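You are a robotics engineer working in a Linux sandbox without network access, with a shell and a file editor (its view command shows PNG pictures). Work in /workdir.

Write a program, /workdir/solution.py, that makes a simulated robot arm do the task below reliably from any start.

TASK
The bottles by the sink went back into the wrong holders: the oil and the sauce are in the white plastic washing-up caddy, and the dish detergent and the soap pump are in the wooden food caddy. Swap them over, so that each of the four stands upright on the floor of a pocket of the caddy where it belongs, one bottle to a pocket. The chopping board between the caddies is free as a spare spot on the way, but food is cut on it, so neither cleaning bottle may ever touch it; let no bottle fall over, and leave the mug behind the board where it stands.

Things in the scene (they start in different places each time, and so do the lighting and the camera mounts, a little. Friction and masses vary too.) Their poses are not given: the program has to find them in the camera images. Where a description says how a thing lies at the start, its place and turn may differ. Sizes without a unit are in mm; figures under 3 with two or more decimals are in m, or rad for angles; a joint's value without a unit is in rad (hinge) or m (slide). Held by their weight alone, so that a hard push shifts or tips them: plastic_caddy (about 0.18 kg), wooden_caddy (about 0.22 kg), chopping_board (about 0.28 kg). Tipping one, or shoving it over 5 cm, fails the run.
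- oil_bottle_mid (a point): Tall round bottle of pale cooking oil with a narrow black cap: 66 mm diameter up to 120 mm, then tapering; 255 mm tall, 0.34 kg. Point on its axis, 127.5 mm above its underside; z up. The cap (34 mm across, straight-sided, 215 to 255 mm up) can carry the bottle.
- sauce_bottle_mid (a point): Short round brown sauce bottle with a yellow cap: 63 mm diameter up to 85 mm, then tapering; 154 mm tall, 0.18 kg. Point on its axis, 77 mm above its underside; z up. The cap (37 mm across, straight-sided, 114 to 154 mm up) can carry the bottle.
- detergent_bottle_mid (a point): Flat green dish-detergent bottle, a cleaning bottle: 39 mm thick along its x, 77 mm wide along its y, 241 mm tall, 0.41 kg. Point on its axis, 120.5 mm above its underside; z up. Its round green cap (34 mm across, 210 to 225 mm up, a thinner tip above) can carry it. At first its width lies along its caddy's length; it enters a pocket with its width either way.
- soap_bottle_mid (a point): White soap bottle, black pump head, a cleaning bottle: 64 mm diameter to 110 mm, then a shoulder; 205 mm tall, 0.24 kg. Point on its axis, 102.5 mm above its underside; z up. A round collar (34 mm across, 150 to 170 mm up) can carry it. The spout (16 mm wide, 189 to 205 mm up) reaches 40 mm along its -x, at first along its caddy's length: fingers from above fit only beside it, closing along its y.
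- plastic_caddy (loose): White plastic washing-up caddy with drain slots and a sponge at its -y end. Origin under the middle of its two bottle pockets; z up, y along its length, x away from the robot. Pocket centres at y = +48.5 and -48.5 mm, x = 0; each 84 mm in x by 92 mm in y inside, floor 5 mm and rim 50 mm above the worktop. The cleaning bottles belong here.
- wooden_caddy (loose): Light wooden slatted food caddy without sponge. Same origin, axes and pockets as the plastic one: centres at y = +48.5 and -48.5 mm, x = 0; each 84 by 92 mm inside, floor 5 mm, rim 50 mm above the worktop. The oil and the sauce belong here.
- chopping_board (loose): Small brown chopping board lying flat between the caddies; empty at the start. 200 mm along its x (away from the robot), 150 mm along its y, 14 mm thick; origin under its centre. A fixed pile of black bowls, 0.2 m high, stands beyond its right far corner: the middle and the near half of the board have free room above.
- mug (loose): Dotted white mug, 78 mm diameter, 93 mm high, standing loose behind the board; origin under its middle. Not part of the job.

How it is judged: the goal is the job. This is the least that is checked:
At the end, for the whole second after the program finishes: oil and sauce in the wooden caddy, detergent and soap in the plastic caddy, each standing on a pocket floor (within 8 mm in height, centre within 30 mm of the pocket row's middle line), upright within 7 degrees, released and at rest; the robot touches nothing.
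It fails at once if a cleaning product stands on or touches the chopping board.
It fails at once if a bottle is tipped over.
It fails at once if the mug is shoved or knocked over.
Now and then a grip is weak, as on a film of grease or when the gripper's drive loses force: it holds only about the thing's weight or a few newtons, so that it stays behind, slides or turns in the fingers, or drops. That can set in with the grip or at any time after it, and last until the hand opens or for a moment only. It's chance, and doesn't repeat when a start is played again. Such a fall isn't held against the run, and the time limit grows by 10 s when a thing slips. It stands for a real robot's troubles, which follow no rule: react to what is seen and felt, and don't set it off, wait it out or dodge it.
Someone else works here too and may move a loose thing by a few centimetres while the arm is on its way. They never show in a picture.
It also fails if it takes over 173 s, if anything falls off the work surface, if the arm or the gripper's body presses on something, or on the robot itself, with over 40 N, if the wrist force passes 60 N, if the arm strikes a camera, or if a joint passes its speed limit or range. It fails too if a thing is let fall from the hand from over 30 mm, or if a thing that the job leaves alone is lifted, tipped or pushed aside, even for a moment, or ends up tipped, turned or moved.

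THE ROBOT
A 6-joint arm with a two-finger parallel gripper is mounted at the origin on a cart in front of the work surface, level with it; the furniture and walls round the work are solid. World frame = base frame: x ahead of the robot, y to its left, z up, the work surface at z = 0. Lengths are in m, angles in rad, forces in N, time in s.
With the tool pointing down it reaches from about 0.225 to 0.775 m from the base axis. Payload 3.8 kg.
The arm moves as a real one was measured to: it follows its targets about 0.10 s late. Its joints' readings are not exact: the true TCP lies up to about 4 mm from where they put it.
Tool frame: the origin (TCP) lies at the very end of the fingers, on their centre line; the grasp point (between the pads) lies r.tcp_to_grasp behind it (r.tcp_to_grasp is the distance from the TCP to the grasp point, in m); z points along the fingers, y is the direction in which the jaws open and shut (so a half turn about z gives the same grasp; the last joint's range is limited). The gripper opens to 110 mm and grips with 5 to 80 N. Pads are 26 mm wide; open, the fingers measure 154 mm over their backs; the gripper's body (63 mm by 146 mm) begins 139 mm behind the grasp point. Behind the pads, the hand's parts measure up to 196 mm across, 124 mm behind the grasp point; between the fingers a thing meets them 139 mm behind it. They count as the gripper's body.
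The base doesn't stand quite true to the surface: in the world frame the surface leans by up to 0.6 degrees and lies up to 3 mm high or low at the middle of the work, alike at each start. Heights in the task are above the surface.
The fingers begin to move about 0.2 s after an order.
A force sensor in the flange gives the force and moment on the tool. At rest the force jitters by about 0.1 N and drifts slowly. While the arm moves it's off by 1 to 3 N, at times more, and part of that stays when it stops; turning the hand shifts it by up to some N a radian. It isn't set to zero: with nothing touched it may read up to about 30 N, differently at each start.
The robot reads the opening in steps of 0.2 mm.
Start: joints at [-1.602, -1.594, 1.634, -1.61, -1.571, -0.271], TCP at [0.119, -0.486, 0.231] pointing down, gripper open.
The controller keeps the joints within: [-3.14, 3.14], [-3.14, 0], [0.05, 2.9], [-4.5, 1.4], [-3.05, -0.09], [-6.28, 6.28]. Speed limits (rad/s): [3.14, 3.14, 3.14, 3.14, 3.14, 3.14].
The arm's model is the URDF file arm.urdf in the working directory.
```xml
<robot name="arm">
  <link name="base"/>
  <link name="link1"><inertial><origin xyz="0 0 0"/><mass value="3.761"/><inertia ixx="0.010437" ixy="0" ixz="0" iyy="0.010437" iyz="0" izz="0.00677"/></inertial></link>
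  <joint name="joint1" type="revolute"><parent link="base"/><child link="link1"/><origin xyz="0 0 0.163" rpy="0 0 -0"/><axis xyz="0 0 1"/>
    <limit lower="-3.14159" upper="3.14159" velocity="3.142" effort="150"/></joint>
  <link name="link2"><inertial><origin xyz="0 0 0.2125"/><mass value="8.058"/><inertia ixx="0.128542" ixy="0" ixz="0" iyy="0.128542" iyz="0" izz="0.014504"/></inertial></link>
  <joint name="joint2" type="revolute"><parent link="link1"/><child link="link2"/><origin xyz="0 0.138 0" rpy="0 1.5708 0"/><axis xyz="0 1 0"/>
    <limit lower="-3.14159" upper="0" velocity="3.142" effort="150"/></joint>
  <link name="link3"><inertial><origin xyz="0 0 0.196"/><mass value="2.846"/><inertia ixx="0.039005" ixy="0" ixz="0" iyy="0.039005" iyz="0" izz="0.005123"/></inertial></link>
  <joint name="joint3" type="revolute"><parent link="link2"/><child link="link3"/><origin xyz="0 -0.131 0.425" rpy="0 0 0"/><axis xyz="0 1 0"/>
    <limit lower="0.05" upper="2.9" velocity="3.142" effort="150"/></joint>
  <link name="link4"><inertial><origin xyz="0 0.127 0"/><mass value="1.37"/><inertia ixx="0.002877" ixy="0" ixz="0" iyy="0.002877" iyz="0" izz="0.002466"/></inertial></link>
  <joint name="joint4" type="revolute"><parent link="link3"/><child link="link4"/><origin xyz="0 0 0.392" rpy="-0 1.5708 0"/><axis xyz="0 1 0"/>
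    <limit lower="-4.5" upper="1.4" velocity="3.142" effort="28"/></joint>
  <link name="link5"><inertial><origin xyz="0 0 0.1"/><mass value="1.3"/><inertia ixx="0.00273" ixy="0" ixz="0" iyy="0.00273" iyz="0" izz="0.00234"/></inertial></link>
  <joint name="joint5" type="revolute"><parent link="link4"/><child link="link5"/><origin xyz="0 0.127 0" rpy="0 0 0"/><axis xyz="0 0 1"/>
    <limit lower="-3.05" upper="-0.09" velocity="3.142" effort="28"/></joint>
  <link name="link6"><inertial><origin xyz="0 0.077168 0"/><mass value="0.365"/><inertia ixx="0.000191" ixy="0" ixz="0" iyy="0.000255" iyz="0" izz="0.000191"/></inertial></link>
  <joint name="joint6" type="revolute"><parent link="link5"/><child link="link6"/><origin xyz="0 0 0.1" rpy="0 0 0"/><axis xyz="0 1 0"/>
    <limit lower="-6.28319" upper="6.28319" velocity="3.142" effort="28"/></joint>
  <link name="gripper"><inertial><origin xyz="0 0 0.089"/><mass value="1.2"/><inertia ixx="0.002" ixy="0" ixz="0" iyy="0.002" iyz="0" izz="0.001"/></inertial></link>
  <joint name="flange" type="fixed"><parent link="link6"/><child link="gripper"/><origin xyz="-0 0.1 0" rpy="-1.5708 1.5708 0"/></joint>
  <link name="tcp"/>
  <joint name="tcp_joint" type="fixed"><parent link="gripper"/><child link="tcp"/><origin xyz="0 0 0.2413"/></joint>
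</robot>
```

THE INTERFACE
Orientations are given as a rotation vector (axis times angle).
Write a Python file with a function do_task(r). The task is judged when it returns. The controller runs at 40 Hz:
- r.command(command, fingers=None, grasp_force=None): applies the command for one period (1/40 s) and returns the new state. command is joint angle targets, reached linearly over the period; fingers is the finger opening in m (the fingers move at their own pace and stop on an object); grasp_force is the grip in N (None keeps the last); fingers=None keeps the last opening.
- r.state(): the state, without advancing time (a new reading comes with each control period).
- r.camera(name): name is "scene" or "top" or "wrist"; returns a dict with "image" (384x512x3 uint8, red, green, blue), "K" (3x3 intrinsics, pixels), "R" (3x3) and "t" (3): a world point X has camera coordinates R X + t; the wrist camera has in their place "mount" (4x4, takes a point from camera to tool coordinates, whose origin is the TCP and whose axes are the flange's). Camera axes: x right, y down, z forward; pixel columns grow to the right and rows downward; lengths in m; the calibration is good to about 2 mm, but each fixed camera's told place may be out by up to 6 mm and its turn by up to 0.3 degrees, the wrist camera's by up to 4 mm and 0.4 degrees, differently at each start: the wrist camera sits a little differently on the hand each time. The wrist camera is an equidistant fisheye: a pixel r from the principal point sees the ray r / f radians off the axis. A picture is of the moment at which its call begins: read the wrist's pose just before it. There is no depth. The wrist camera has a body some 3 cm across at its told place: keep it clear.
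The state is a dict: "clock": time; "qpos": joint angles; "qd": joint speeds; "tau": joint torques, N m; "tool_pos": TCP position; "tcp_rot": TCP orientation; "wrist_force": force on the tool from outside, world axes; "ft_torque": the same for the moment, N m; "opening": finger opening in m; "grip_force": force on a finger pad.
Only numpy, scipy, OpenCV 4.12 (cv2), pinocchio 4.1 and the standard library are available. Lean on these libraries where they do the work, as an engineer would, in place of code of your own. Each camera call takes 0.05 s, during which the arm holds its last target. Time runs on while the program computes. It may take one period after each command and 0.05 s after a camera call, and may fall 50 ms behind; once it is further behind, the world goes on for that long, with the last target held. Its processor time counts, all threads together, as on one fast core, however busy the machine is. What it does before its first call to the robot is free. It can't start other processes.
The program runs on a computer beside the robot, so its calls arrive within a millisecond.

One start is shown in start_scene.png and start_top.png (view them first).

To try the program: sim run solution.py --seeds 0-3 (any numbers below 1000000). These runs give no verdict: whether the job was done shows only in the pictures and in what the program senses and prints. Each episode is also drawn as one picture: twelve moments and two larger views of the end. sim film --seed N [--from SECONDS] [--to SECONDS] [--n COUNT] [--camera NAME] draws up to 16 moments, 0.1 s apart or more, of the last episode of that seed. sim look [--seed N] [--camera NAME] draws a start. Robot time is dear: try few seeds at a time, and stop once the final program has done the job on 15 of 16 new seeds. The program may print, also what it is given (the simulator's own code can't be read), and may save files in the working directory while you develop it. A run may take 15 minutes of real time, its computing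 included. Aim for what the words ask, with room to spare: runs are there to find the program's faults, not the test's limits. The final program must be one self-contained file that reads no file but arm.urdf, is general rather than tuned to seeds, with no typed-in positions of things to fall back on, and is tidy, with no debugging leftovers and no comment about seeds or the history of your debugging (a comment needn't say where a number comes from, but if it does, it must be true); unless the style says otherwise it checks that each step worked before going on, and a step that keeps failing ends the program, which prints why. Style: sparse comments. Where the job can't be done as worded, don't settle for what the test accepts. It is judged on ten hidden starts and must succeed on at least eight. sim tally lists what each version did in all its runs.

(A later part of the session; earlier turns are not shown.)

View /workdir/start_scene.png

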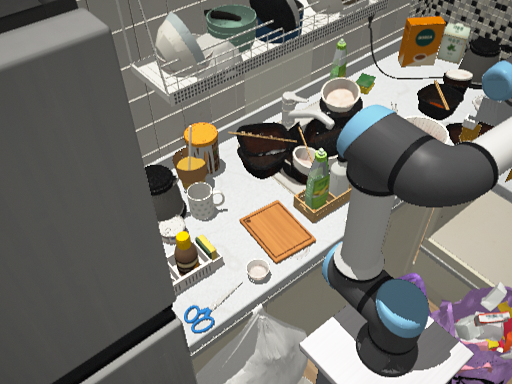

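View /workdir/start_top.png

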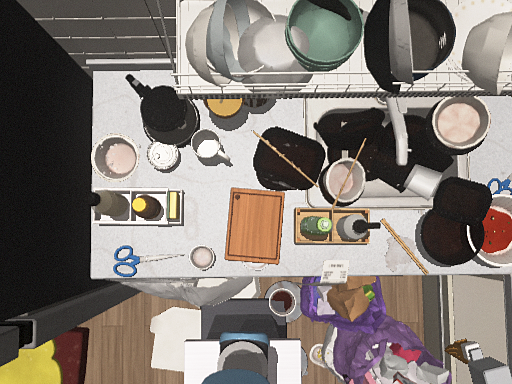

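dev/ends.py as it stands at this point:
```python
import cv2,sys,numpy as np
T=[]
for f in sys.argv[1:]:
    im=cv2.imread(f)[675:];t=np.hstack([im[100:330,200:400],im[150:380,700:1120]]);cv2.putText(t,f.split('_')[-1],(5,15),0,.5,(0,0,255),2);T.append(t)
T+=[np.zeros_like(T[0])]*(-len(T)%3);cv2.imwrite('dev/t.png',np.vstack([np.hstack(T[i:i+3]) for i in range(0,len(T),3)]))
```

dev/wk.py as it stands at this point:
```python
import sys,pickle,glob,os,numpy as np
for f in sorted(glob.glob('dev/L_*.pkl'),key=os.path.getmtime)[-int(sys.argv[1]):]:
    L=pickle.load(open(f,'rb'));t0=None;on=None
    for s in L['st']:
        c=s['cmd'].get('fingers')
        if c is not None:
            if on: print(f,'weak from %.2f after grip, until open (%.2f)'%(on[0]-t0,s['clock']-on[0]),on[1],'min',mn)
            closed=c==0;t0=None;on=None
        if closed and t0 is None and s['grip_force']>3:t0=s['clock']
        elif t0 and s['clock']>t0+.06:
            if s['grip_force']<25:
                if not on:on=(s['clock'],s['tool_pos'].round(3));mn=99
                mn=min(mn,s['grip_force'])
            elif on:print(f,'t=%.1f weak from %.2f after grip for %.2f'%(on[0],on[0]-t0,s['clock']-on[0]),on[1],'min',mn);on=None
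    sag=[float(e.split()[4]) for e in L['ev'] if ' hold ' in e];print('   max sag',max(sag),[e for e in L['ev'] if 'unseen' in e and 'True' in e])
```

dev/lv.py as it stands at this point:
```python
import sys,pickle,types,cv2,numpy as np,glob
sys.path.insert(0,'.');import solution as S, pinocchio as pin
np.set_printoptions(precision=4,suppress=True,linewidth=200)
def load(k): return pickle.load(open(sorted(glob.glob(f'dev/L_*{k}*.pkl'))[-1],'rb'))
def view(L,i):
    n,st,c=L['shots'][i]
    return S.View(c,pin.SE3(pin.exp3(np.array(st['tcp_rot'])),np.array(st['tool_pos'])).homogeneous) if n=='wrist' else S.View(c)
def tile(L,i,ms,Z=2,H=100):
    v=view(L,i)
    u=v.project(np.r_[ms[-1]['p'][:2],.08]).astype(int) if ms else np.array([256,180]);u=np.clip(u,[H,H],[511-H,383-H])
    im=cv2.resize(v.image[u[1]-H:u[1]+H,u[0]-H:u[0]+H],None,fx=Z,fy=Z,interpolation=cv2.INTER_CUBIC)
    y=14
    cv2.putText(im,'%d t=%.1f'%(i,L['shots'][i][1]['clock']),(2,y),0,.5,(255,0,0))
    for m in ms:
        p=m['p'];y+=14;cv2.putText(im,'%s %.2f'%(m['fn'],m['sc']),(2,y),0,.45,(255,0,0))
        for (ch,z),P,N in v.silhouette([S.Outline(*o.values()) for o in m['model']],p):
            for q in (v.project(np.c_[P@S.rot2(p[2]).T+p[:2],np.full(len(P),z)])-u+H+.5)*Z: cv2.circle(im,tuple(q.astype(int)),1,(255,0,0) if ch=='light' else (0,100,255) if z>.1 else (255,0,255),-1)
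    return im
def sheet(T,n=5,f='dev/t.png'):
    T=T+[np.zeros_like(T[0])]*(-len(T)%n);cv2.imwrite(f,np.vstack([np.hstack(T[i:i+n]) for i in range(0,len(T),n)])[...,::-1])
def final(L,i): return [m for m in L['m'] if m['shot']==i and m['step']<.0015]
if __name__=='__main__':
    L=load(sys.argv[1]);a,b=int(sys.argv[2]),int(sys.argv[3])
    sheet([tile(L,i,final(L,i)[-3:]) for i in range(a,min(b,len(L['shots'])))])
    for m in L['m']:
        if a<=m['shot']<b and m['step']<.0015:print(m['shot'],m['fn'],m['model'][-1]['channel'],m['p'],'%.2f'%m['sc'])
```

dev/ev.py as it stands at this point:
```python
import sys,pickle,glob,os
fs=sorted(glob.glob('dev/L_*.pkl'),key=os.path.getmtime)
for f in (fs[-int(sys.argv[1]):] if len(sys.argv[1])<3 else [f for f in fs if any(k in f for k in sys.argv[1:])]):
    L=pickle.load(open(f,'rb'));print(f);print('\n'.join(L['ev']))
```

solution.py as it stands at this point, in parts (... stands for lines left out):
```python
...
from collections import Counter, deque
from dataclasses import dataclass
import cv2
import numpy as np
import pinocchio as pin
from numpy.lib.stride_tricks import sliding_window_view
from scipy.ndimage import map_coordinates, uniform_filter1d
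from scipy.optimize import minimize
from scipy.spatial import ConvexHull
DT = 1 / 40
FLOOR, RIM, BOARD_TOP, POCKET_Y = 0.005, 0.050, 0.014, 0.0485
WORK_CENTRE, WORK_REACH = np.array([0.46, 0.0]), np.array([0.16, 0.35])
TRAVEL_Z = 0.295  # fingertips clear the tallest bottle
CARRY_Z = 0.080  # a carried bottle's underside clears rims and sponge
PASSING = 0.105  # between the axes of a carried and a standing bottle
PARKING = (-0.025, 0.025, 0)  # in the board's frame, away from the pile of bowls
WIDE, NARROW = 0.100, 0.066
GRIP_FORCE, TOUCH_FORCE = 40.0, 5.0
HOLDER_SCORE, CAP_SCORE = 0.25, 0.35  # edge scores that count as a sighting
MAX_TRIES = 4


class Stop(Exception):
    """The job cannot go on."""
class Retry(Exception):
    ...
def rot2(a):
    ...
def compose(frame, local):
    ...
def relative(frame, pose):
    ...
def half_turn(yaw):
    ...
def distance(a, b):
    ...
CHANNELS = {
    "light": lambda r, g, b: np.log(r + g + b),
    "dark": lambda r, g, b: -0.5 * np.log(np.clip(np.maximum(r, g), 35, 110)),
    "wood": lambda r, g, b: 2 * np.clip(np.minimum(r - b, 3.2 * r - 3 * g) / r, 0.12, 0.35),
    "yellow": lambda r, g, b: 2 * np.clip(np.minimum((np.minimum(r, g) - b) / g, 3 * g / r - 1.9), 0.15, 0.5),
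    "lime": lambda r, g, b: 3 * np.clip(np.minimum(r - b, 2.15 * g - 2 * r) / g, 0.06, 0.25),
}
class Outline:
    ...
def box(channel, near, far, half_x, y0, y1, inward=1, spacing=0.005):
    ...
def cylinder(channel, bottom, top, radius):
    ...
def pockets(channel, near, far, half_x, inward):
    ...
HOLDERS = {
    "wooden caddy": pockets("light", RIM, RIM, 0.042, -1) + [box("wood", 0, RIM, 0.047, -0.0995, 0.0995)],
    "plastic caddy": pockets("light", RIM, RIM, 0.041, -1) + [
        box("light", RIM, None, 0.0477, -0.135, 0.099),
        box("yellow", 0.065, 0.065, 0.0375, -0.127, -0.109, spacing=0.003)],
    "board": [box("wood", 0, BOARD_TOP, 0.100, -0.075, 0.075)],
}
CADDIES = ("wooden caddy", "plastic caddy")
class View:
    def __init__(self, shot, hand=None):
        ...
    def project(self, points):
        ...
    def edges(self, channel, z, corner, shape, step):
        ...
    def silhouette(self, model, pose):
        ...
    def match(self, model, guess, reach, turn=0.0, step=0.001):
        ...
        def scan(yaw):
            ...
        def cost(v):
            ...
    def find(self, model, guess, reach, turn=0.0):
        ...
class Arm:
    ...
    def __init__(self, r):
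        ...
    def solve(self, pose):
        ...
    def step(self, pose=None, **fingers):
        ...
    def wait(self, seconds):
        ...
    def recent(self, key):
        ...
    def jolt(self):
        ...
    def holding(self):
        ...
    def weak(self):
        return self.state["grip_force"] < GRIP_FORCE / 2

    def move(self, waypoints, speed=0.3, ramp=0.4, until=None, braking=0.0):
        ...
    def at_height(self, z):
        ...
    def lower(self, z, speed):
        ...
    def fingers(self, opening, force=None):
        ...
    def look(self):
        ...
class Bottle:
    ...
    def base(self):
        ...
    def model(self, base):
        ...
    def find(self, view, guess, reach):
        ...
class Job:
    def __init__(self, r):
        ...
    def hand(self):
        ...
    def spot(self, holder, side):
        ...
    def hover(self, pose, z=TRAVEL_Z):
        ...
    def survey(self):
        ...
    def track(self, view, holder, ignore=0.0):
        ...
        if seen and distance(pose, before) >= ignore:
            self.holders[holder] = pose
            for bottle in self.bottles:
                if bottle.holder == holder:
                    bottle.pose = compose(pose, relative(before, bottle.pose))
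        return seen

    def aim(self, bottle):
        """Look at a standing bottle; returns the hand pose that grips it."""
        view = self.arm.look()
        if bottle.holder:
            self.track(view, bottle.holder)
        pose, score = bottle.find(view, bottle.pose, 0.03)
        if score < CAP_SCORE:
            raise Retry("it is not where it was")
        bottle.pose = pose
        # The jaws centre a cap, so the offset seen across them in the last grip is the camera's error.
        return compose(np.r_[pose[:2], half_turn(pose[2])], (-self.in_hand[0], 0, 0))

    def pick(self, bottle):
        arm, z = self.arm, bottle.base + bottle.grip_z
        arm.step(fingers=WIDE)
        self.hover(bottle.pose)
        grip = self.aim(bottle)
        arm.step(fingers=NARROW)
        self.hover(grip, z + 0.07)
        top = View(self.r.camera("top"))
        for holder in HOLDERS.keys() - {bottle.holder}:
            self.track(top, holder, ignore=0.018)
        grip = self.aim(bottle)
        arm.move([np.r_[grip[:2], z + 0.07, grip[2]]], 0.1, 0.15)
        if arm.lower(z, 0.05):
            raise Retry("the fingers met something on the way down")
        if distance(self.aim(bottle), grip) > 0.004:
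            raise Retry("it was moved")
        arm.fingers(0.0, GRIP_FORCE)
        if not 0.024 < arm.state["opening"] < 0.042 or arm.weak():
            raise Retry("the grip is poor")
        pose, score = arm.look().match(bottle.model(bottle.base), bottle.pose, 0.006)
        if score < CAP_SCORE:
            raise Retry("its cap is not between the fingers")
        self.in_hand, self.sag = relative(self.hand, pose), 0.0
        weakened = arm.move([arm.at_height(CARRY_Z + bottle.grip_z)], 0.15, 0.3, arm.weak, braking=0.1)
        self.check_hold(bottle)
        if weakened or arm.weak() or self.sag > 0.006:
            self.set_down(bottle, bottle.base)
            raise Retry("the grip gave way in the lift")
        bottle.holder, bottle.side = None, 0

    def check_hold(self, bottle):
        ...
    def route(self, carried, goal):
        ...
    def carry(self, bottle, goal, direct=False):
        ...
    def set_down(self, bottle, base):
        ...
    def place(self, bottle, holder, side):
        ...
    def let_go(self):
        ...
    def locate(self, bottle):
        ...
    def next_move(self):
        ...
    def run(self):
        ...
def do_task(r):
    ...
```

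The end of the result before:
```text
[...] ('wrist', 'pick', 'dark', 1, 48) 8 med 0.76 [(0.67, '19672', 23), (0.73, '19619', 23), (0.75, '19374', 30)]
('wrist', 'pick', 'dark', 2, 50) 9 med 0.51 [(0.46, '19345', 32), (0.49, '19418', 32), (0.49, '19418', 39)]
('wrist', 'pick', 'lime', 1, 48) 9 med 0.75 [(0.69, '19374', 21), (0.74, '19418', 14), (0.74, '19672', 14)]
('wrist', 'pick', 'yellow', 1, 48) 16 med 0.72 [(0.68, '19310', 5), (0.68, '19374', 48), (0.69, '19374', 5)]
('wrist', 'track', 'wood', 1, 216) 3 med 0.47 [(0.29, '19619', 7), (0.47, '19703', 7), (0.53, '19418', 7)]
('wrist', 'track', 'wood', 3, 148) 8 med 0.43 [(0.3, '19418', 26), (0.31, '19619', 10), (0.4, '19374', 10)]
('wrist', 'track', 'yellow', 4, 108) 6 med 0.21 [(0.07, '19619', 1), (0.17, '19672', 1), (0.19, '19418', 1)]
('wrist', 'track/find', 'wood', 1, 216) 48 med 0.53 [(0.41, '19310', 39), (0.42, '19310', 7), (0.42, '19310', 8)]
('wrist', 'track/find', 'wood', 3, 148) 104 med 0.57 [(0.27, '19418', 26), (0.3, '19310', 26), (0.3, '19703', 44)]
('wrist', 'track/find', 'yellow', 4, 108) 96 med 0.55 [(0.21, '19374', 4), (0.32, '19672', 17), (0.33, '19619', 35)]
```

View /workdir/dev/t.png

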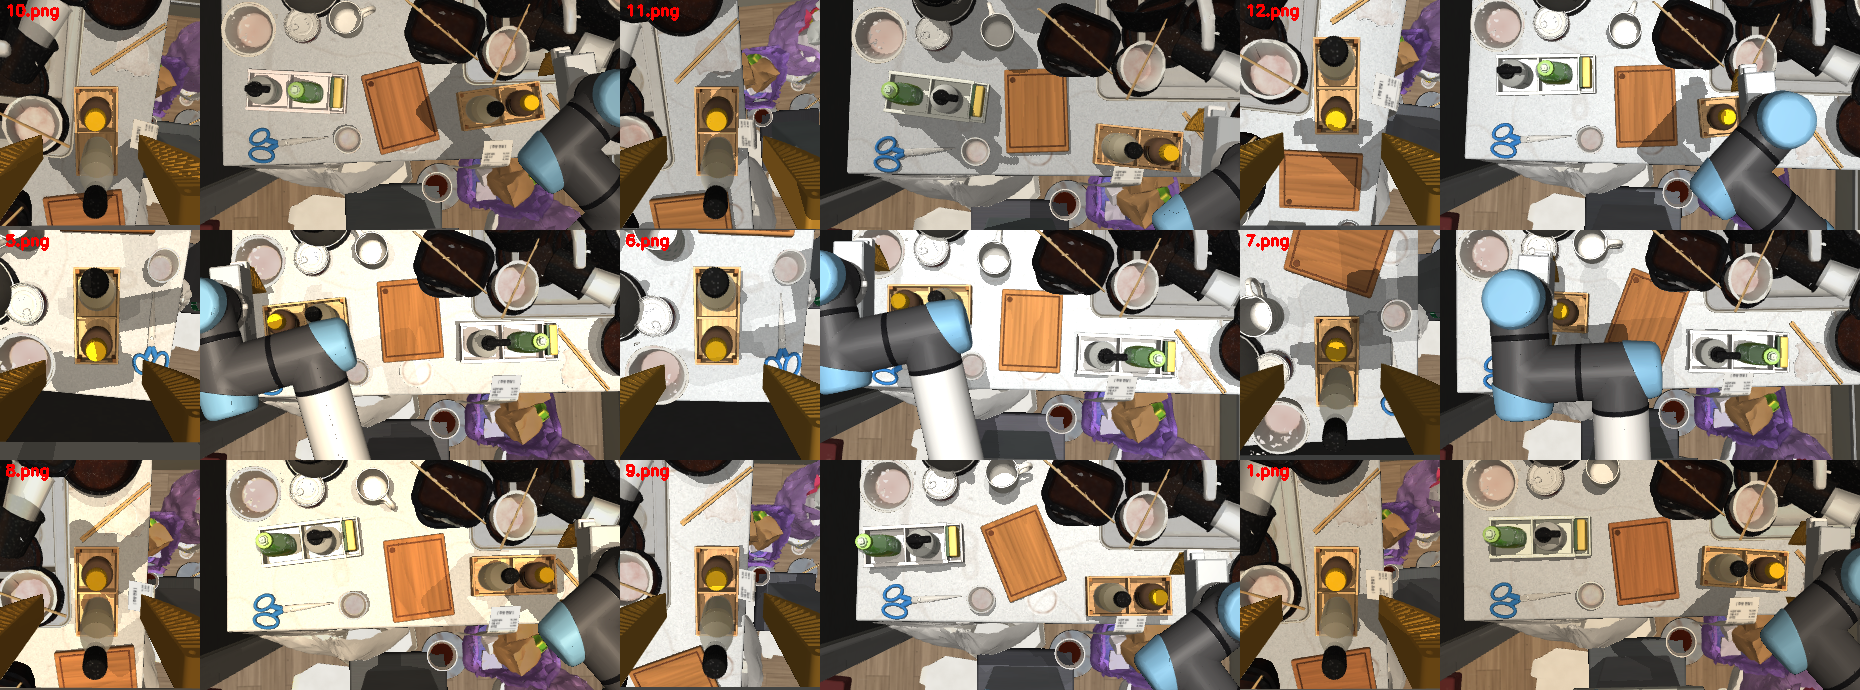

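```bash
cd /workdir; python dev/ev.py 19374 | sed -n 6,16p; python dev/ev.py 19672; python dev/ev.py 19619 19703 19718 | grep -E "sag [3-9]"; python - <<'E'
import pickle,glob,numpy as np
np.set_printoptions(precision=4,suppress=True,linewidth=200)
for k,a,b in(('19374',21.2,22.8),('19672',20.9,21.8),('19672',69.4,69.8)):
    L=pickle.load(open(glob.glob(f'dev/L_*{k}*')[0],'rb'));print(k)
    for s in L['st']:
        if a<s['clock']<b:print('%.2f z %.1f op %.1f g %.1f'%(s['clock'],s['tool_pos'][2]*1e3,s['opening']*1e3,s['grip_force']),s['wrist_force'].round(1))
E
python dev/lv.py 19374 13 23 >/dev/null
```

View /workdir/dev/t.png

```text
17.4 locate sauce board [-0.9505 -0.5768 -3.9621]
23.0 hold detergent sag 7.5 [ 1.3248 -0.1995  0.4181] open 27.6 41.5
26.0 down detergent True 8.1
28.1 locate detergent wooden caddy [-1.189   0.2325  0.    ]
33.0 hold detergent sag 1.0 [1.4568 0.0827 0.    ] open 29.0 40.0
35.9 hold detergent sag 0.1 [1.4568 0.0827 0.    ] open 29.0 40.0
37.1 hold detergent sag -0.4 [1.4568 0.0827 0.    ] open 29.0 40.0
40.0 down detergent True 2.9
42.2 locate detergent plastic caddy [-0.8351  1.2946 -5.2731]
47.3 hold oil sag 0.6 [ 1.2964  0.3491 -5.0234] open 30.9 39.9
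50.0 hold oil sag -0.3 [ 1.2964  0.3491 -5.0234] open 30.9 39.9
dev/L_-0.0045_19672.pkl
8.9 hold sauce sag 0.0 [ 2.7534  0.3128 -9.4508] open 35.1 37.9
10.4 hold sauce sag -0.3 [ 2.7534  0.3128 -9.4508] open 35.1 37.9
10.9 hold sauce sag 0.2 [ 2.7534  0.3128 -9.4508] open 35.1 37.9
14.0 down sauce True -1.0
16.5 locate sauce board [ -1.8083  -0.2626 -11.3845]
22.2 hold detergent sag 3.2 [ 2.7355 -0.1957 -1.1657] open 28.6 40.0
24.7 hold detergent sag 3.7 [ 2.7355 -0.1957 -1.1657] open 28.6 40.0
25.8 hold detergent sag 3.4 [ 2.7355 -0.1957 -1.1657] open 28.6 40.0
28.8 down detergent True 4.8
31.0 locate detergent plastic caddy [ -0.618    1.8831 -29.1175]
36.2 hold oil sag -0.2 [ 2.8099 -0.1656 -1.4964] open 30.9 39.9
39.2 hold oil sag -1.1 [ 2.8099 -0.1656 -1.4964] open 30.9 39.9
40.2 hold oil sag -1.2 [ 2.8099 -0.1656 -1.4964] open 30.9 39.9
43.6 down oil True -2.3
45.7 locate oil wooden caddy [-0.8812 -0.6992  1.4117]
51.3 hold soap sag 0.6 [ 2.9172 -0.422  -3.8929] open 28.2 35.0
54.7 hold soap sag 4.7 [ 2.9172 -0.422  -3.8929] open 28.2 35.0
55.7 hold soap sag 4.1 [ 2.9172 -0.422  -3.8929] open 28.2 35.0
58.8 down soap True 4.1
61.2 locate soap plastic caddy [-1.306   4.6475 -4.2795]
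67.4 hold sauce sag 0.4 [ 2.5439 -0.2426  3.4309] open 33.9 38.7
69.4 hold sauce sag -0.7 [ 2.5439 -0.2426  3.4309] open 33.9 38.7
70.4 hold sauce sag 5.2 [ 2.5439 -0.2426  3.4309] open 33.1 39.9
73.5 down sauce True 4.6
76.0 locate sauce wooden caddy [-0.1196  1.8802 -6.5633]
54.9 hold soap sag 4.0 [ 0.6146  0.1684 -2.7185] open 29.9 40.0
19374
21.22 z 216.7 op 66.0 g 0.0 [-0.6  0.4  5.5]
21.24 z 215.4 op 66.0 g 0.0 [-0.3  1.1  5.7]
21.27 z 214.2 op 66.0 g 0.0 [-0.7  0.2  5.4]
21.29 z 212.9 op 66.0 g 0.0 [-0.6  1.   6.1]
21.32 z 211.7 op 66.0 g 0.0 [-1.2  1.2  5.8]
21.34 z 210.4 op 66.0 g 0.0 [-1.4  2.   5.5]
21.37 z 209.2 op 66.0 g 0.0 [-1.7  1.5  5.9]
21.39 z 208.1 op 66.0 g 0.0 [-0.9  1.2  5.2]
21.42 z 207.0 op 66.0 g 0.0 [-0.8  1.3  4.8]
21.44 z 206.1 op 66.0 g 0.0 [-0.8  1.2  5.4]
21.47 z 205.5 op 66.0 g 0.0 [-1.   1.   5.1]
21.49 z 204.9 op 66.0 g 0.0 [-0.6  0.9  4.6]
21.52 z 204.5 op 66.0 g 0.0 [-1.   0.8  4.6]
21.54 z 204.3 op 66.0 g 0.0 [-0.6  1.1  4.9]
21.62 z 204.0 op 66.0 g 0.0 [-1.1  0.8  4.9]
21.64 z 204.0 op 66.0 g 0.0 [-0.9  1.   5. ]
21.67 z 204.0 op 66.0 g 0.0 [-1.   1.2  5.4]
21.69 z 204.0 op 66.0 g 0.0 [-0.8  1.2  5.1]
21.72 z 204.0 op 66.0 g 0.0 [-1.1  0.9  5.2]
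21.74 z 204.0 op 66.0 g 0.0 [-0.7  1.2  5.2]
21.77 z 204.0 op 66.0 g 0.0 [-0.9  1.1  5.2]
21.79 z 204.0 op 66.0 g 0.0 [-1.   1.   5.5]
21.82 z 204.0 op 63.0 g 0.0 [-0.9  1.   5.4]
21.84 z 204.0 op 56.9 g 0.0 [-0.8  0.9  5.5]
21.87 z 204.0 op 49.1 g 0.0 [-1.   1.   5.2]
21.89 z 204.0 op 40.0 g 0.0 [-0.8  0.9  5.2]
21.92 z 204.0 op 30.7 g 30.2 [0.3 1.2 5.9]
21.94 z 204.0 op 30.5 g 39.9 [-0.9  0.4  5.5]
21.97 z 204.0 op 30.5 g 39.9 [-0.7  0.8  5.3]
21.99 z 204.0 op 30.5 g 39.9 [-1.   0.9  5.5]
22.07 z 204.0 op 30.5 g 39.9 [-1.   0.9  5.1]
22.09 z 204.0 op 30.5 g 39.9 [-0.7  0.9  5.3]
22.12 z 204.0 op 30.5 g 39.9 [-0.9  0.7  5.3]
22.14 z 204.0 op 30.5 g 39.9 [-1.   0.7  4.9]
22.17 z 204.0 op 30.5 g 39.9 [-1.   0.4  3.8]
22.19 z 204.1 op 30.5 g 39.9 [-1.   0.6  0.9]
22.22 z 204.3 op 30.5 g 39.9 [-1.2  0.5  0.3]
22.24 z 204.8 op 30.5 g 39.9 [-1.3  0.8  0.8]
22.27 z 205.5 op 30.5 g 39.9 [-1.5  1.6 -0.1]
22.29 z 206.6 op 30.5 g 39.9 [-1.3  0.7 -0.1]
22.32 z 207.9 op 30.5 g 39.9 [-1.2  1.  -0.5]
22.34 z 209.6 op 30.5 g 39.9 [-0.7  1.1 -0.6]
22.37 z 211.6 op 30.5 g 39.9 [-0.3  0.9 -1. ]
22.39 z 213.9 op 30.5 g 39.9 [-0.6  1.3 -0.5]
22.42 z 216.5 op 30.5 g 39.9 [-1.4  2.  -0.3]
22.44 z 219.4 op 30.5 g 39.9 [-0.   1.8 -0.3]
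22.47 z 222.6 op 30.5 g 39.9 [-0.6  1.  -0.4]
22.49 z 226.0 op 30.5 g 39.9 [-0.4  0.8 -0.1]
22.52 z 229.5 op 30.5 g 39.9 [-1.2  2.  -0.2]
22.54 z 233.2 op 30.5 g 39.9 [-1.2  2.  -0.7]
22.57 z 236.9 op 30.5 g 39.9 [-0.1  1.3  0.8]
22.59 z 240.6 op 30.5 g 39.9 [-0.5  1.5  0.7]
22.62 z 244.4 op 30.5 g 39.9 [-1.1  1.   1.2]
22.64 z 248.1 op 30.5 g 39.9 [0.1 0.7 0.4]
22.67 z 251.8 op 30.5 g 39.9 [-0.7  1.9  1.4]
22.69 z 255.4 op 30.5 g 39.9 [-1.3  1.7  0.9]
22.72 z 258.9 op 30.5 g 39.9 [-1.   1.3  1.2]
22.74 z 262.1 op 30.5 g 39.9 [-1.1  0.2  1.9]
22.77 z 265.0 op 30.5 g 39.9 [-0.7 -0.   1.9]
22.79 z 267.7 op 30.5 g 39.9 [-0.6  0.   1.5]
19672
20.91 z 204.0 op 66.0 g 0.0 [ 1.6 11.   6.7]
20.93 z 204.0 op 66.0 g 0.0 [ 1.9 10.8  6.8]
20.96 z 204.0 op 63.0 g 0.0 [ 1.7 10.9  6.6]
20.98 z 204.0 op 56.9 g 0.0 [ 1.6 10.8  6.8]
21.01 z 204.0 op 49.1 g 0.0 [ 1.5 10.8  6.5]
21.03 z 204.0 op 40.0 g 0.0 [ 1.8 10.9  6.8]
21.06 z 204.0 op 30.7 g 30.3 [ 2.1 11.2  6.5]
21.08 z 204.0 op 30.5 g 39.9 [ 1.7 10.7  6.8]
21.11 z 204.0 op 30.5 g 39.9 [ 1.7 10.7  6.9]
21.13 z 204.0 op 30.5 g 39.9 [ 1.4 10.8  6.7]
21.21 z 204.0 op 30.5 g 39.9 [ 1.4 10.8  6.7]
21.23 z 204.0 op 30.5 g 39.9 [ 1.5 10.8  6.7]
21.26 z 204.0 op 30.5 g 39.9 [ 1.4 10.7  6.6]
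21.28 z 204.0 op 30.5 g 39.9 [ 1.4 10.7  6.1]
21.31 z 204.0 op 30.5 g 39.9 [ 1.6 10.7  4.6]
21.33 z 204.1 op 29.4 g 41.2 [ 1.5 10.6  4.7]
21.36 z 204.4 op 29.7 g 27.5 [ 1.7 11.   5. ]
21.38 z 204.9 op 29.9 g 24.4 [ 1.7 10.7  4.8]
21.41 z 205.7 op 29.9 g 23.4 [ 1.7 11.1  4.5]
21.43 z 206.8 op 29.0 g 40.7 [ 2.2 11.1  1.3]
21.46 z 208.1 op 28.6 g 40.0 [ 2.5 11.3  1.3]
21.48 z 209.7 op 28.6 g 40.0 [ 2.6 10.9  1. ]
21.51 z 211.7 op 28.6 g 40.0 [ 2.2 11.   0.9]
21.53 z 213.9 op 28.6 g 40.0 [ 2.7 11.5  0.8]
21.56 z 216.5 op 28.6 g 40.0 [ 2.4 11.6  2. ]
21.58 z 219.5 op 28.6 g 40.0 [ 3.  11.2  2.1]
21.61 z 222.6 op 28.6 g 40.0 [ 1.3 12.2  1.4]
21.63 z 226.1 op 28.6 g 40.0 [ 1.4 11.   1.9]
21.66 z 229.6 op 28.6 g 40.0 [ 1.9 11.2  2.1]
21.68 z 233.3 op 28.6 g 40.0 [ 1.7 12.5  1.9]
21.71 z 237.0 op 28.6 g 40.0 [ 2.5 10.9  1.4]
21.73 z 240.7 op 28.6 g 40.0 [ 3.1 10.9  1.4]
21.76 z 244.4 op 28.6 g 40.0 [ 2.3 11.8  1.9]
21.78 z 248.2 op 28.6 g 40.0 [ 1.8 10.5  1.3]
19672
69.43 z 196.8 op 33.9 g 38.6 [ 1.7 11.5  4.8]
69.46 z 196.8 op 33.9 g 38.6 [ 2.  11.1  5. ]
69.48 z 196.8 op 33.9 g 38.6 [ 2.  11.3  4.8]
69.51 z 196.8 op 33.9 g 38.6 [ 1.8 11.6  5.1]
69.53 z 196.8 op 33.9 g 38.6 [ 1.3 11.3  4.7]
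69.56 z 196.9 op 33.7 g 40.3 [ 1.2 11.6  6.7]
69.58 z 196.9 op 34.5 g 17.8 [ 1.1 11.5  5.4]
69.61 z 196.9 op 33.1 g 39.9 [ 1.1 10.4  4.7]
69.63 z 196.8 op 33.1 g 39.9 [ 1.1 10.3  4.2]
69.66 z 196.8 op 33.1 g 39.9 [ 1.1 10.3  4.7]
69.68 z 196.9 op 33.1 g 39.9 [ 1.6 10.   4.8]
69.71 z 196.9 op 33.1 g 39.9 [ 1.4 10.8  4.2]
69.73 z 196.9 op 33.1 g 39.9 [ 1.3 11.9  5. ]
69.76 z 196.9 op 33.1 g 39.9 [ 1.1 11.3  4.2]
69.78 z 197.0 op 33.1 g 39.9 [ 1.1 11.   3.9]
```

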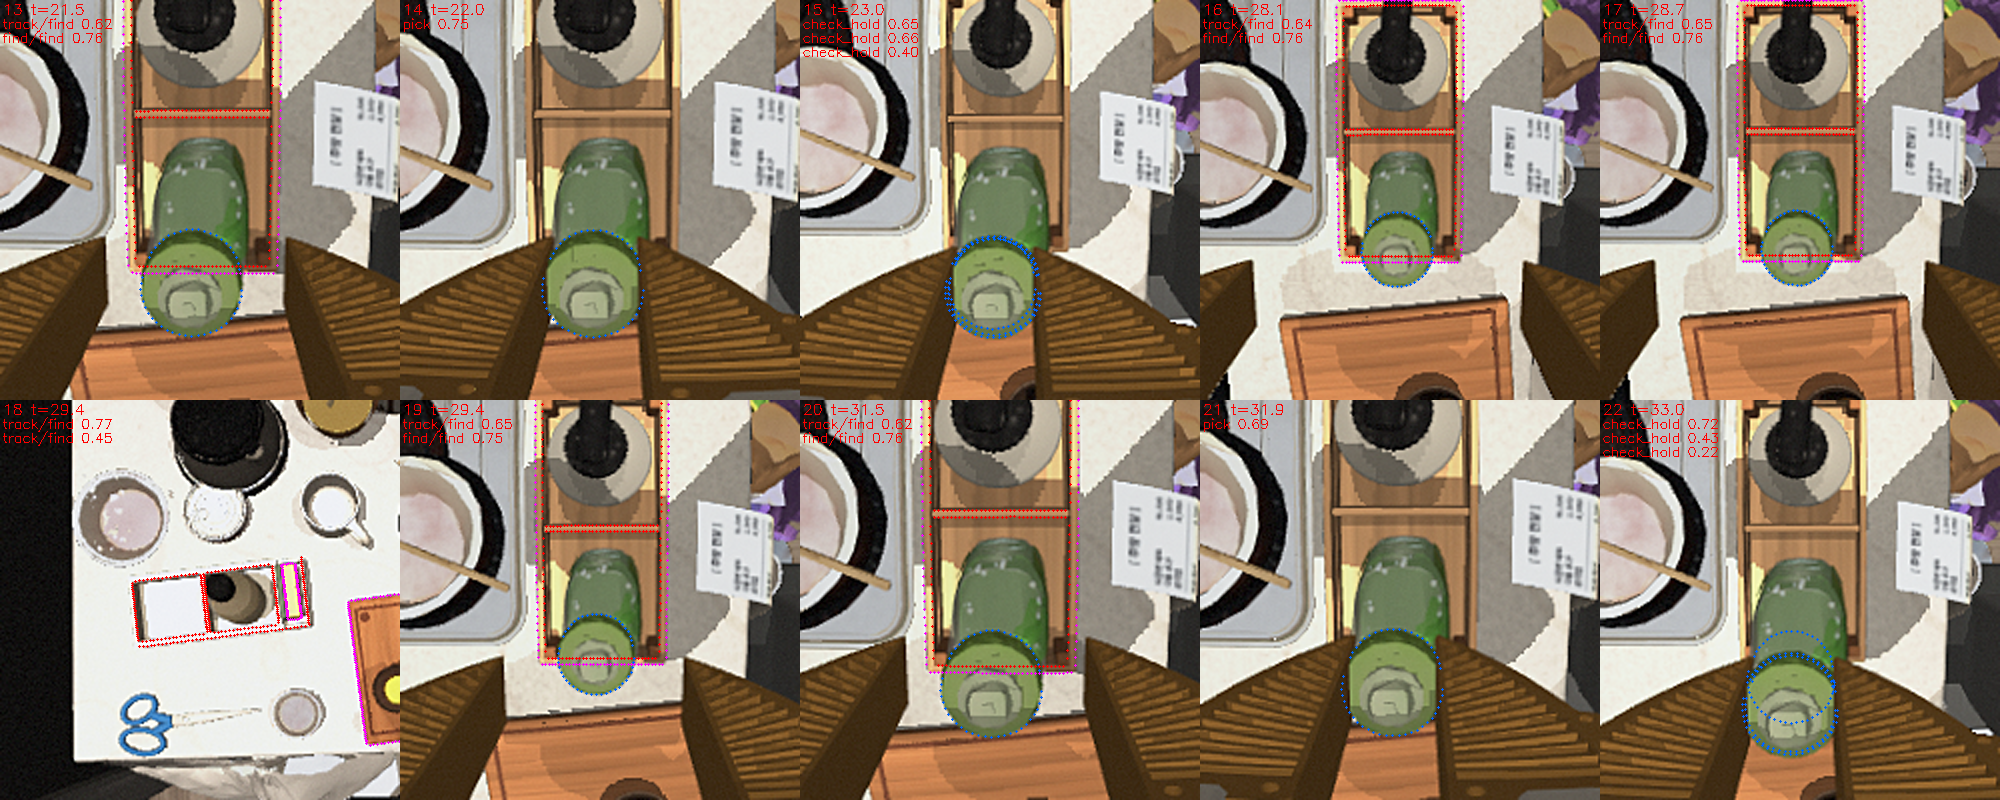

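```bash
cd /workdir; cat > dev/df.py <<'E'
exec(open('dev/lv.py').read().split("if __name__")[0])
import os
T=[]
for f in sorted(glob.glob('dev/L_*.pkl'),key=os.path.getmtime)[-int(sys.argv[1]):]:
    L=pickle.load(open(f,'rb'));t=[c['image'] for n,s,c in L['shots'] if n=='top']
    a=cv2.cvtColor(t[0],7);b=cv2.cvtColor(t[-1],7);im=np.dstack([a,b,b])[100:290,70:420].copy();cv2.putText(im,f[-9:-4],(2,12),0,.45,(255,255,0));T.append(cv2.resize(im,None,fx=1.4,fy=1.4))
sheet(T,4)
E
python dev/df.py 12
python - <<'E'
s=open('/workdir/solution.py').read()
def rep(a,b):
    global s
    assert s.count(a)==1,a
    s=s.replace(a,b)
rep("GRIP_FORCE, TOUCH_FORCE = 40.0, 5.0","GRIP_FORCE, TOUCH_FORCE = 60.0, 5.0")
rep('''self.state["grip_force"] < GRIP_FORCE / 2''','''self.recent("grip_force")[-3:].max() < 0.85 * GRIP_FORCE''')
rep("0.024 < arm","0.019 < arm")
open('/workdir/solution.py','w').write(s)
E
```

View /workdir/dev/t.png

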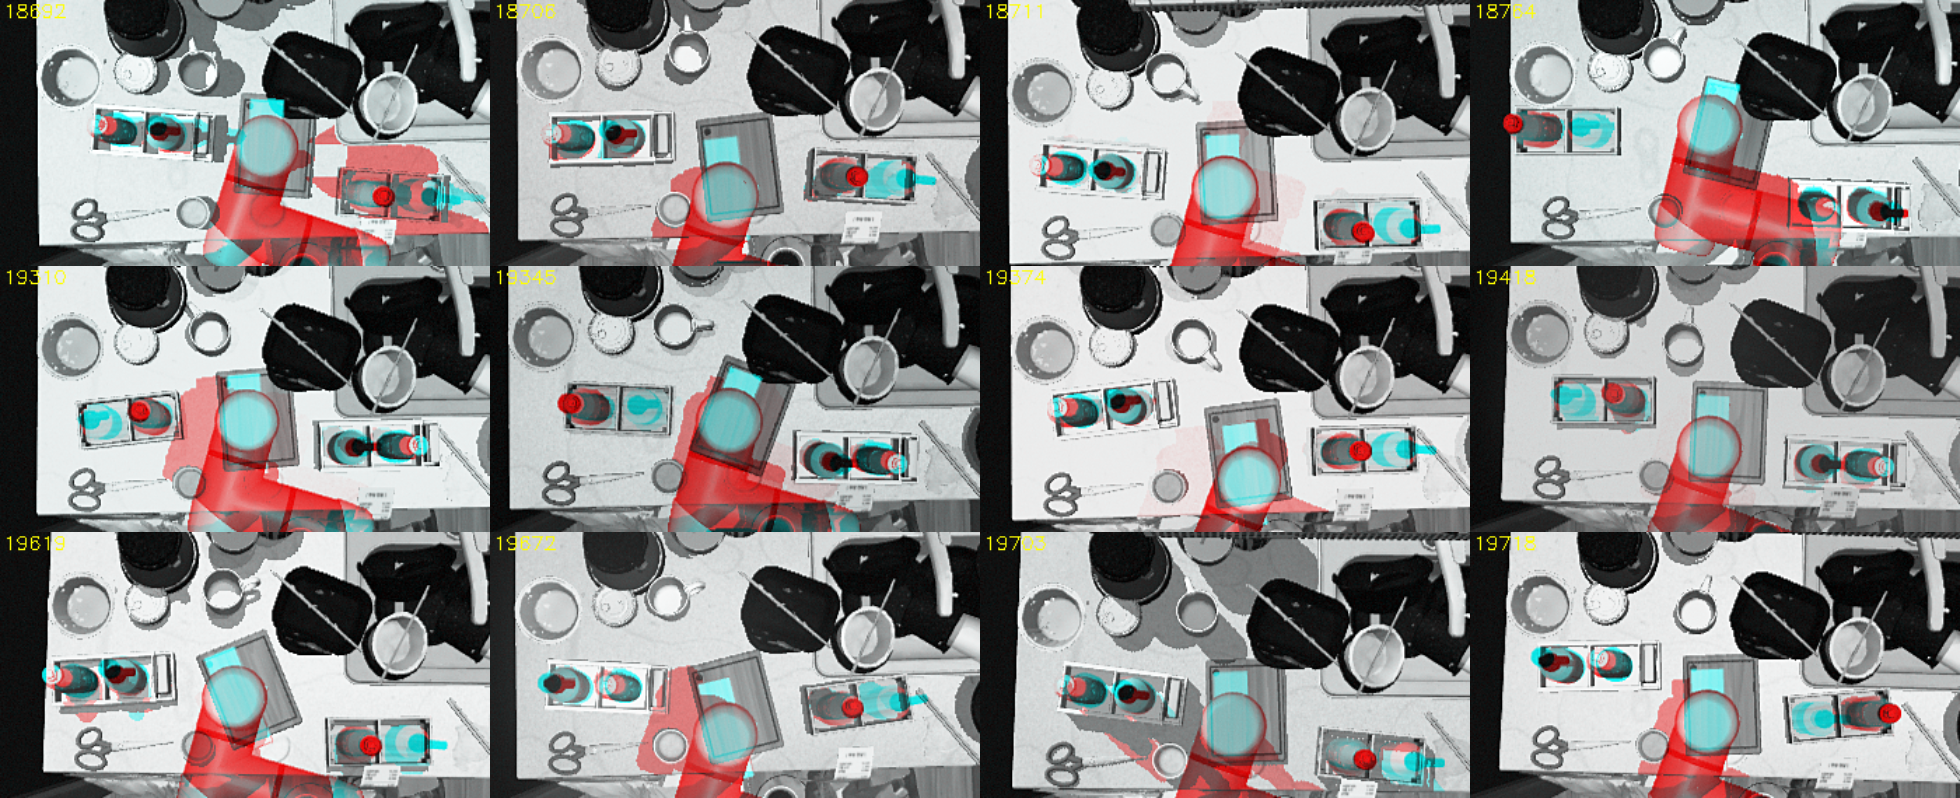

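```bash
cd /workdir; python - <<'E'
s=open('/workdir/solution.py').read()
def rep(a,b):
    global s
    assert s.count(a)==1,a
    s=s.replace(a,b)
rep('''        top = View(self.r.camera("top"))
        for holder in HOLDERS.keys() - {bottle.holder}:
            self.track(top, holder, ignore=0.018)
        grip''','''        self.glance(bottle)
        grip''')
rep('''    def aim(self''','''    def glance(self, busy):
        """Catch up from overhead with what was moved away from the hand; small shifts are camera error."""
        top = View(self.r.camera("top"))
        for holder in HOLDERS:
            if holder != busy.holder:
                self.track(top, holder, ignore=0.02)
        for bottle in self.bottles:
            if bottle is not busy and bottle.holder not in CADDIES:
                pose, score = bottle.find(top, bottle.pose, 0.06)
                if score > 0.5 and distance(pose, bottle.pose) > 0.015:
                    bottle.pose = pose

    def aim(self''')
open('/workdir/solution.py','w').write(s)
E
cat > dev/fbase.py <<'E'
exec(open('dev/h.py').read())
_dt=do_task
class F(R):
    n=0;t0=None;phase=0
    def command(s,q,**k):
        t=s.r.state()['clock']
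        if k.get('fingers')==0: s.n+=1;s.t0=t;s.phase=0
        elif k.get('fingers'): s.t0=None
        if s.t0 and s.n in DROPS:
            if s.phase==0 and t>s.t0+DROPS[s.n]: k=dict(fingers=.045);s.phase=1;s.t1=t;print('   inject drop %.1f'%t,s.r.state()['tool_pos'])
            elif s.phase==1 and t>s.t1+.2: k=dict(fingers=0.0);s.phase=2
        return R.command(s,q,**k)
cnt={}
def shift(job,h,d):
    b=job.holders[h];job.holders[h]=b+d;print('   inject shift',h,d)
    for x in job.bottles:
        if x.holder==h:x.pose=S.compose(job.holders[h],S.relative(b,x.pose))
for name in ('aim','place'):
    def mk(name):
        o=getattr(S.Job,name)
        def w(s,b,*a):
            cnt[name]=cnt.get(name,0)+1;d=SHIFTS.get((name,cnt[name]))
            if d:
                if len(d)==2:b.pose=b.pose+np.r_[d,0];print('   inject bottle shift')
                else:shift(s,a[0] if a else b.holder,np.array(d))
            return o(s,b,*a)
        setattr(S.Job,name,w)
    mk(name)
def do_task(r):_dt(r,F)
E
cat > dev/f1.py <<'E'
DROPS={1:2.3,3:0.8,5:5.9};SHIFTS={}
exec(open('dev/fbase.py').read())
E
cat > dev/f2.py <<'E'
DROPS={};SHIFTS={('aim',1):(.03,-.025,.1),('place',1):(-.03,.02,.1),('aim',5):(0,.035,0),('place',2):(0,-.04,.1),('aim',7):(-.035,0,0),('place',3):(.035,.02,-.1),('place',4):(-.03,.025,0),('aim',13):(.03,-.04),('place',5):(0,.04,0)}
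exec(open('dev/fbase.py').read())
E
cat > dev/f3.py <<'E'
DROPS={2:3.5,4:1.9};SHIFTS={}
exec(open('dev/fbase.py').read())
E
(sim run dev/f1.py --seeds 13 >dev/o1 & sim run dev/f2.py --seeds 14 >dev/o2 & sim run dev/f3.py --seeds 2 > dev/o3; wait); cat dev/o1 dev/o2 dev/o3
```

```text
seed 13: ran (15.49 s, 0.84 s of it while the program computed)
  peaks (forces smoothed over 0.04 s; joint_speed as a share of its limit): {'wrist_N': 2.61, 'joint_speed': 0.27}
  printed:
       inject drop 8.4 [ 0.3496 -0.2261  0.197 ]
    sauce: it slipped out of the fingers
    Stopped: the sauce is not to be seen standing
    log 0.0202_20048
seed 13 drawn, picture: /workdir/pics/film_26_13.png
1 run
seed 14: ran (84.05 s, 1.6 s of it while the program computed)
  peaks (forces smoothed over 0.04 s; joint_speed as a share of its limit): {'wrist_N': 8.06, 'joint_speed': 0.26}
  printed:
       inject shift plastic caddy [ 0.03  -0.025  0.1  ]
       MOVED 3.4 plastic caddy True [-0.0302  0.0238 -0.0937] [ 0.4586 -0.1945  0.295   0.0004]
       inject shift board [-0.03  0.02  0.1 ]
       MOVED 9.6 board True [ 0.0293 -0.0231 -0.0994] [0.4014 0.0081 0.197  0.0085]
    sauce: stands at the board
       inject shift wooden caddy [0.    0.035 0.   ]
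       MOVED 18.1 wooden caddy True [ 0.0002 -0.035   0.0021] [ 0.5364  0.246   0.274  -0.0081]
    detergent: the grip gave way in the lift
    detergent: stands at the wooden caddy
       inject shift wooden caddy [-0.035  0.     0.   ]
       MOVED 24.3 wooden caddy True [ 0.0351 -0.     -0.0084] [ 0.5359  0.246   0.295  -0.0002]
       inject shift plastic caddy [ 0.   -0.04  0.1 ]
       MOVED 31.6 plastic caddy True [-0.0004  0.0401 -0.1069] [ 0.349  -0.2486  0.279   0.1102]
    detergent: stands at the plastic caddy
       inject shift wooden caddy [ 0.035  0.02  -0.1  ]
       MOVED 46.9 wooden caddy True [-0.0346 -0.0202  0.0981] [ 0.4721  0.2772  0.298  -0.1089]
    oil: stands at the wooden caddy
       inject bottle shift
       inject shift plastic caddy [-0.03   0.025  0.   ]
       MOVED 61.2 plastic caddy True [ 0.0282 -0.0242  0.0021] [ 0.3239 -0.2686  0.229   0.0036]
    soap: stands at the plastic caddy
       inject shift wooden caddy [0.   0.04 0.  ]
       MOVED 75.8 wooden caddy True [ 0.     -0.0402 -0.0048] [ 0.4306  0.1902  0.197  -0.0083]
    sauce: stands at the wooden caddy
    All four bottles are in their caddies.
    log 0.0189_20318
seed 14 drawn, picture: /workdir/pics/film_27_14.png
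1 run
seed 2: ran (32.06 s, 1.36 s of it while the program computed)
  peaks (forces smoothed over 0.04 s; joint_speed as a share of its limit): {'wrist_N': 9.49, 'joint_speed': 0.32}
  printed:
    sauce: stands at the board
       inject drop 25.4 [0.4099 0.1434 0.2788]
    detergent: it slipped out of the fingers
    Stopped: the detergent is not to be seen standing
    log 0.0177_20102
seed 2 drawn, picture: /workdir/pics/film_28_2.png
1 run
```

```bash
cd /workdir; python dev/ends.py pics/film_26_13.png pics/film_27_14.png pics/film_28_2.png; sim film --seed 2 --from 25.4 --to 26.9 --n 12 --camera scene; python dev/ev.py 20318; python dev/wk.py 3
```

View /workdir/dev/t.png

```text
picture: /workdir/pics/part_0_2.png
dev/L_0.0189_20318.pkl
8.0 hold sauce sag 0.6 [-0.503   0.0418  2.8929] open 34.3 58.3
9.6 hold sauce sag 2.1 [-0.503   0.0418  2.8929] open 34.3 58.3
10.4 hold sauce sag 0.6 [-0.503   0.0418  2.8929] open 34.3 58.3
13.3 down sauce True 1.2
15.8 locate sauce board [-0.3842  0.5642  2.0949]
21.0 hold detergent sag 4.3 [-0.7971  0.4951 -4.5432] open 29.0 34.7
21.6 down detergent True 4.7
23.7 locate detergent wooden caddy [0.2394 0.0664 0.    ]
28.6 hold detergent sag 0.2 [-0.5605  0.5703  1.5194] open 28.2 59.9
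31.6 hold detergent sag 0.0 [-0.5605  0.5703  1.5194] open 28.2 59.9
32.8 hold detergent sag 0.9 [-0.5605  0.5703  1.5194] open 28.2 59.9
36.2 down detergent True -1.8
38.4 locate detergent plastic caddy [-1.1081 -1.3469 -6.7124]
43.5 hold oil sag 0.3 [-0.6641 -0.0268  0.5056] open 29.9 60.0
46.9 hold oil sag 0.2 [-0.6641 -0.0268  0.5056] open 29.9 60.0
47.8 hold oil sag 0.6 [-0.6641 -0.0268  0.5056] open 29.9 60.0
50.8 down oil True 3.1
52.9 locate oil wooden caddy [ 0.4703  1.5491 -8.569 ]
58.5 hold soap sag 0.8 [-0.1565  0.3746 -3.3575] open 26.2 60.9
61.2 hold soap sag -0.0 [-0.1565  0.3746 -3.3575] open 26.2 60.9
62.4 hold soap sag 0.1 [-0.1565  0.3746 -3.3575] open 26.2 60.9
65.8 down soap True -1.8
68.2 locate soap plastic caddy [-1.7516 -0.8384 -5.0756]
74.4 hold sauce sag 0.7 [-0.6605  0.1997  4.3252] open 33.1 58.5
75.8 hold sauce sag 1.3 [-0.6605  0.1997  4.3252] open 33.1 58.5
76.9 hold sauce sag 0.0 [-0.6605  0.1997  4.3252] open 33.1 58.5
80.0 down sauce True 0.8
82.6 locate sauce wooden caddy [0.0457 0.2494 0.7674]
   max sag 0.1 []
   max sag 0.6 []
   max sag 4.3 []
```

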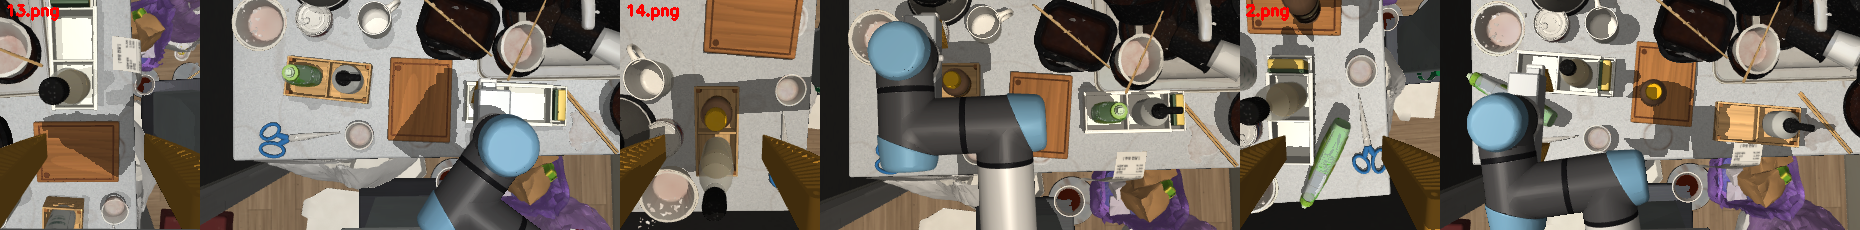

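```bash
cd /workdir; cat >> dev/fbase.py <<'E'
oc=S.Job.carry
def carry(s,b,goal,direct=False):
    key=(b.name,direct);cnt[key]=cnt.get(key,0)+1
    act=globals().get('AT',{}).get(key+(cnt[key],))
    v=oc(s,b,goal,direct)
    if act=='drop':
        print('   inject drop at rest',b.name,s.arm.pose);s.arm.step(fingers=.045);s.arm.wait(.2);s.arm.step(fingers=0.0);s.arm.wait(.0)
    return v
S.Job.carry=carry
opl=S.Job.place
def place(s,b,*a):
    d=globals().get('HANG',{}).pop(b.name,None)
    if d:
        print('   inject hang error',b.name,d)
        osp=s.spot;s.spot=lambda h,side:S.compose(osp(h,side),(0,d,0))
        try:return opl(s,b,*a)
        finally:del s.spot
    return opl(s,b,*a)
S.Job.place=place
E
cat > dev/f1.py <<'E'
DROPS={};SHIFTS={};AT={('sauce',False,1):'drop',('soap',False,1):'drop',('oil',True,1):'drop'};HANG={'detergent':.013}
exec(open('dev/fbase.py').read())
E
cat > dev/f2.py <<'E'
DROPS={};SHIFTS={};AT={('oil',False,1):'drop',('detergent',True,1):'drop',('sauce',False,2):'drop'};HANG={'soap':-.019}
exec(open('dev/fbase.py').read())
E
(sim run dev/f1.py --seeds 2 >dev/o1 & sim run dev/f2.py --seeds 14 >dev/o2 ; wait); cat dev/o1 dev/o2; python dev/ev.py 2 | grep -v hold
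```

```text
seed 2: ran (18.03 s, 0.73 s of it while the program computed)
  peaks (forces smoothed over 0.04 s; joint_speed as a share of its limit): {'wrist_N': 2.61, 'joint_speed': 0.32}
  printed:
       inject drop at rest sauce [ 0.4895 -0.0292  0.197  -0.1061]
    sauce: it slipped out of the fingers
    Stopped: the sauce is not to be seen standing
    log 0.0177_20424
seed 2 drawn, picture: /workdir/pics/film_30_2.png
1 run
seed 14: ran (86.43 s, 0.91 s of it while the program computed)
  peaks (forces smoothed over 0.04 s; joint_speed as a share of its limit): {'wrist_N': 14.29, 'joint_speed': 0.26}
  printed:
    sauce: stands at the board
       inject drop at rest detergent [ 0.4581 -0.1956  0.279   0.0001]
    detergent: it slipped out of the fingers
    detergent: stands at the plastic caddy
       inject drop at rest oil [ 0.4316  0.2471  0.298  -0.0081]
    oil: it slipped out of the fingers
    oil: stands at the worktop
    oil: stands at the wooden caddy
       inject hang error soap -0.019
    soap: caught on the plastic caddy
    soap: caught on the plastic caddy
    soap: stands at the plastic caddy
       inject drop at rest sauce [ 0.4304  0.1503  0.197  -0.0083]
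    sauce: it slipped out of the fingers
    Stopped: the sauce is not to be seen standing
    log 0.0189_20622
seed 14 drawn, picture: /workdir/pics/film_29_14.png
1 run
dev/L_0.0177_20424.pkl
dev/L_0.0189_20622.pkl
12.2 down sauce True 1.1
14.8 locate sauce board [ 0.1755  0.6288 -5.0024]
28.2 locate detergent plastic caddy [-0.8066  1.735  -9.2411]
39.2 locate oil None [ 0.4362  0.2456 -0.0075]
49.1 down oil True -0.0
51.2 locate oil wooden caddy [ 0.1379 -0.2395  1.3343]
62.1 down soap False 42.1
64.7 down soap False 42.1
69.4 down soap True -1.9
71.9 locate soap plastic caddy [  0.1137 -12.452   -1.4495]
```

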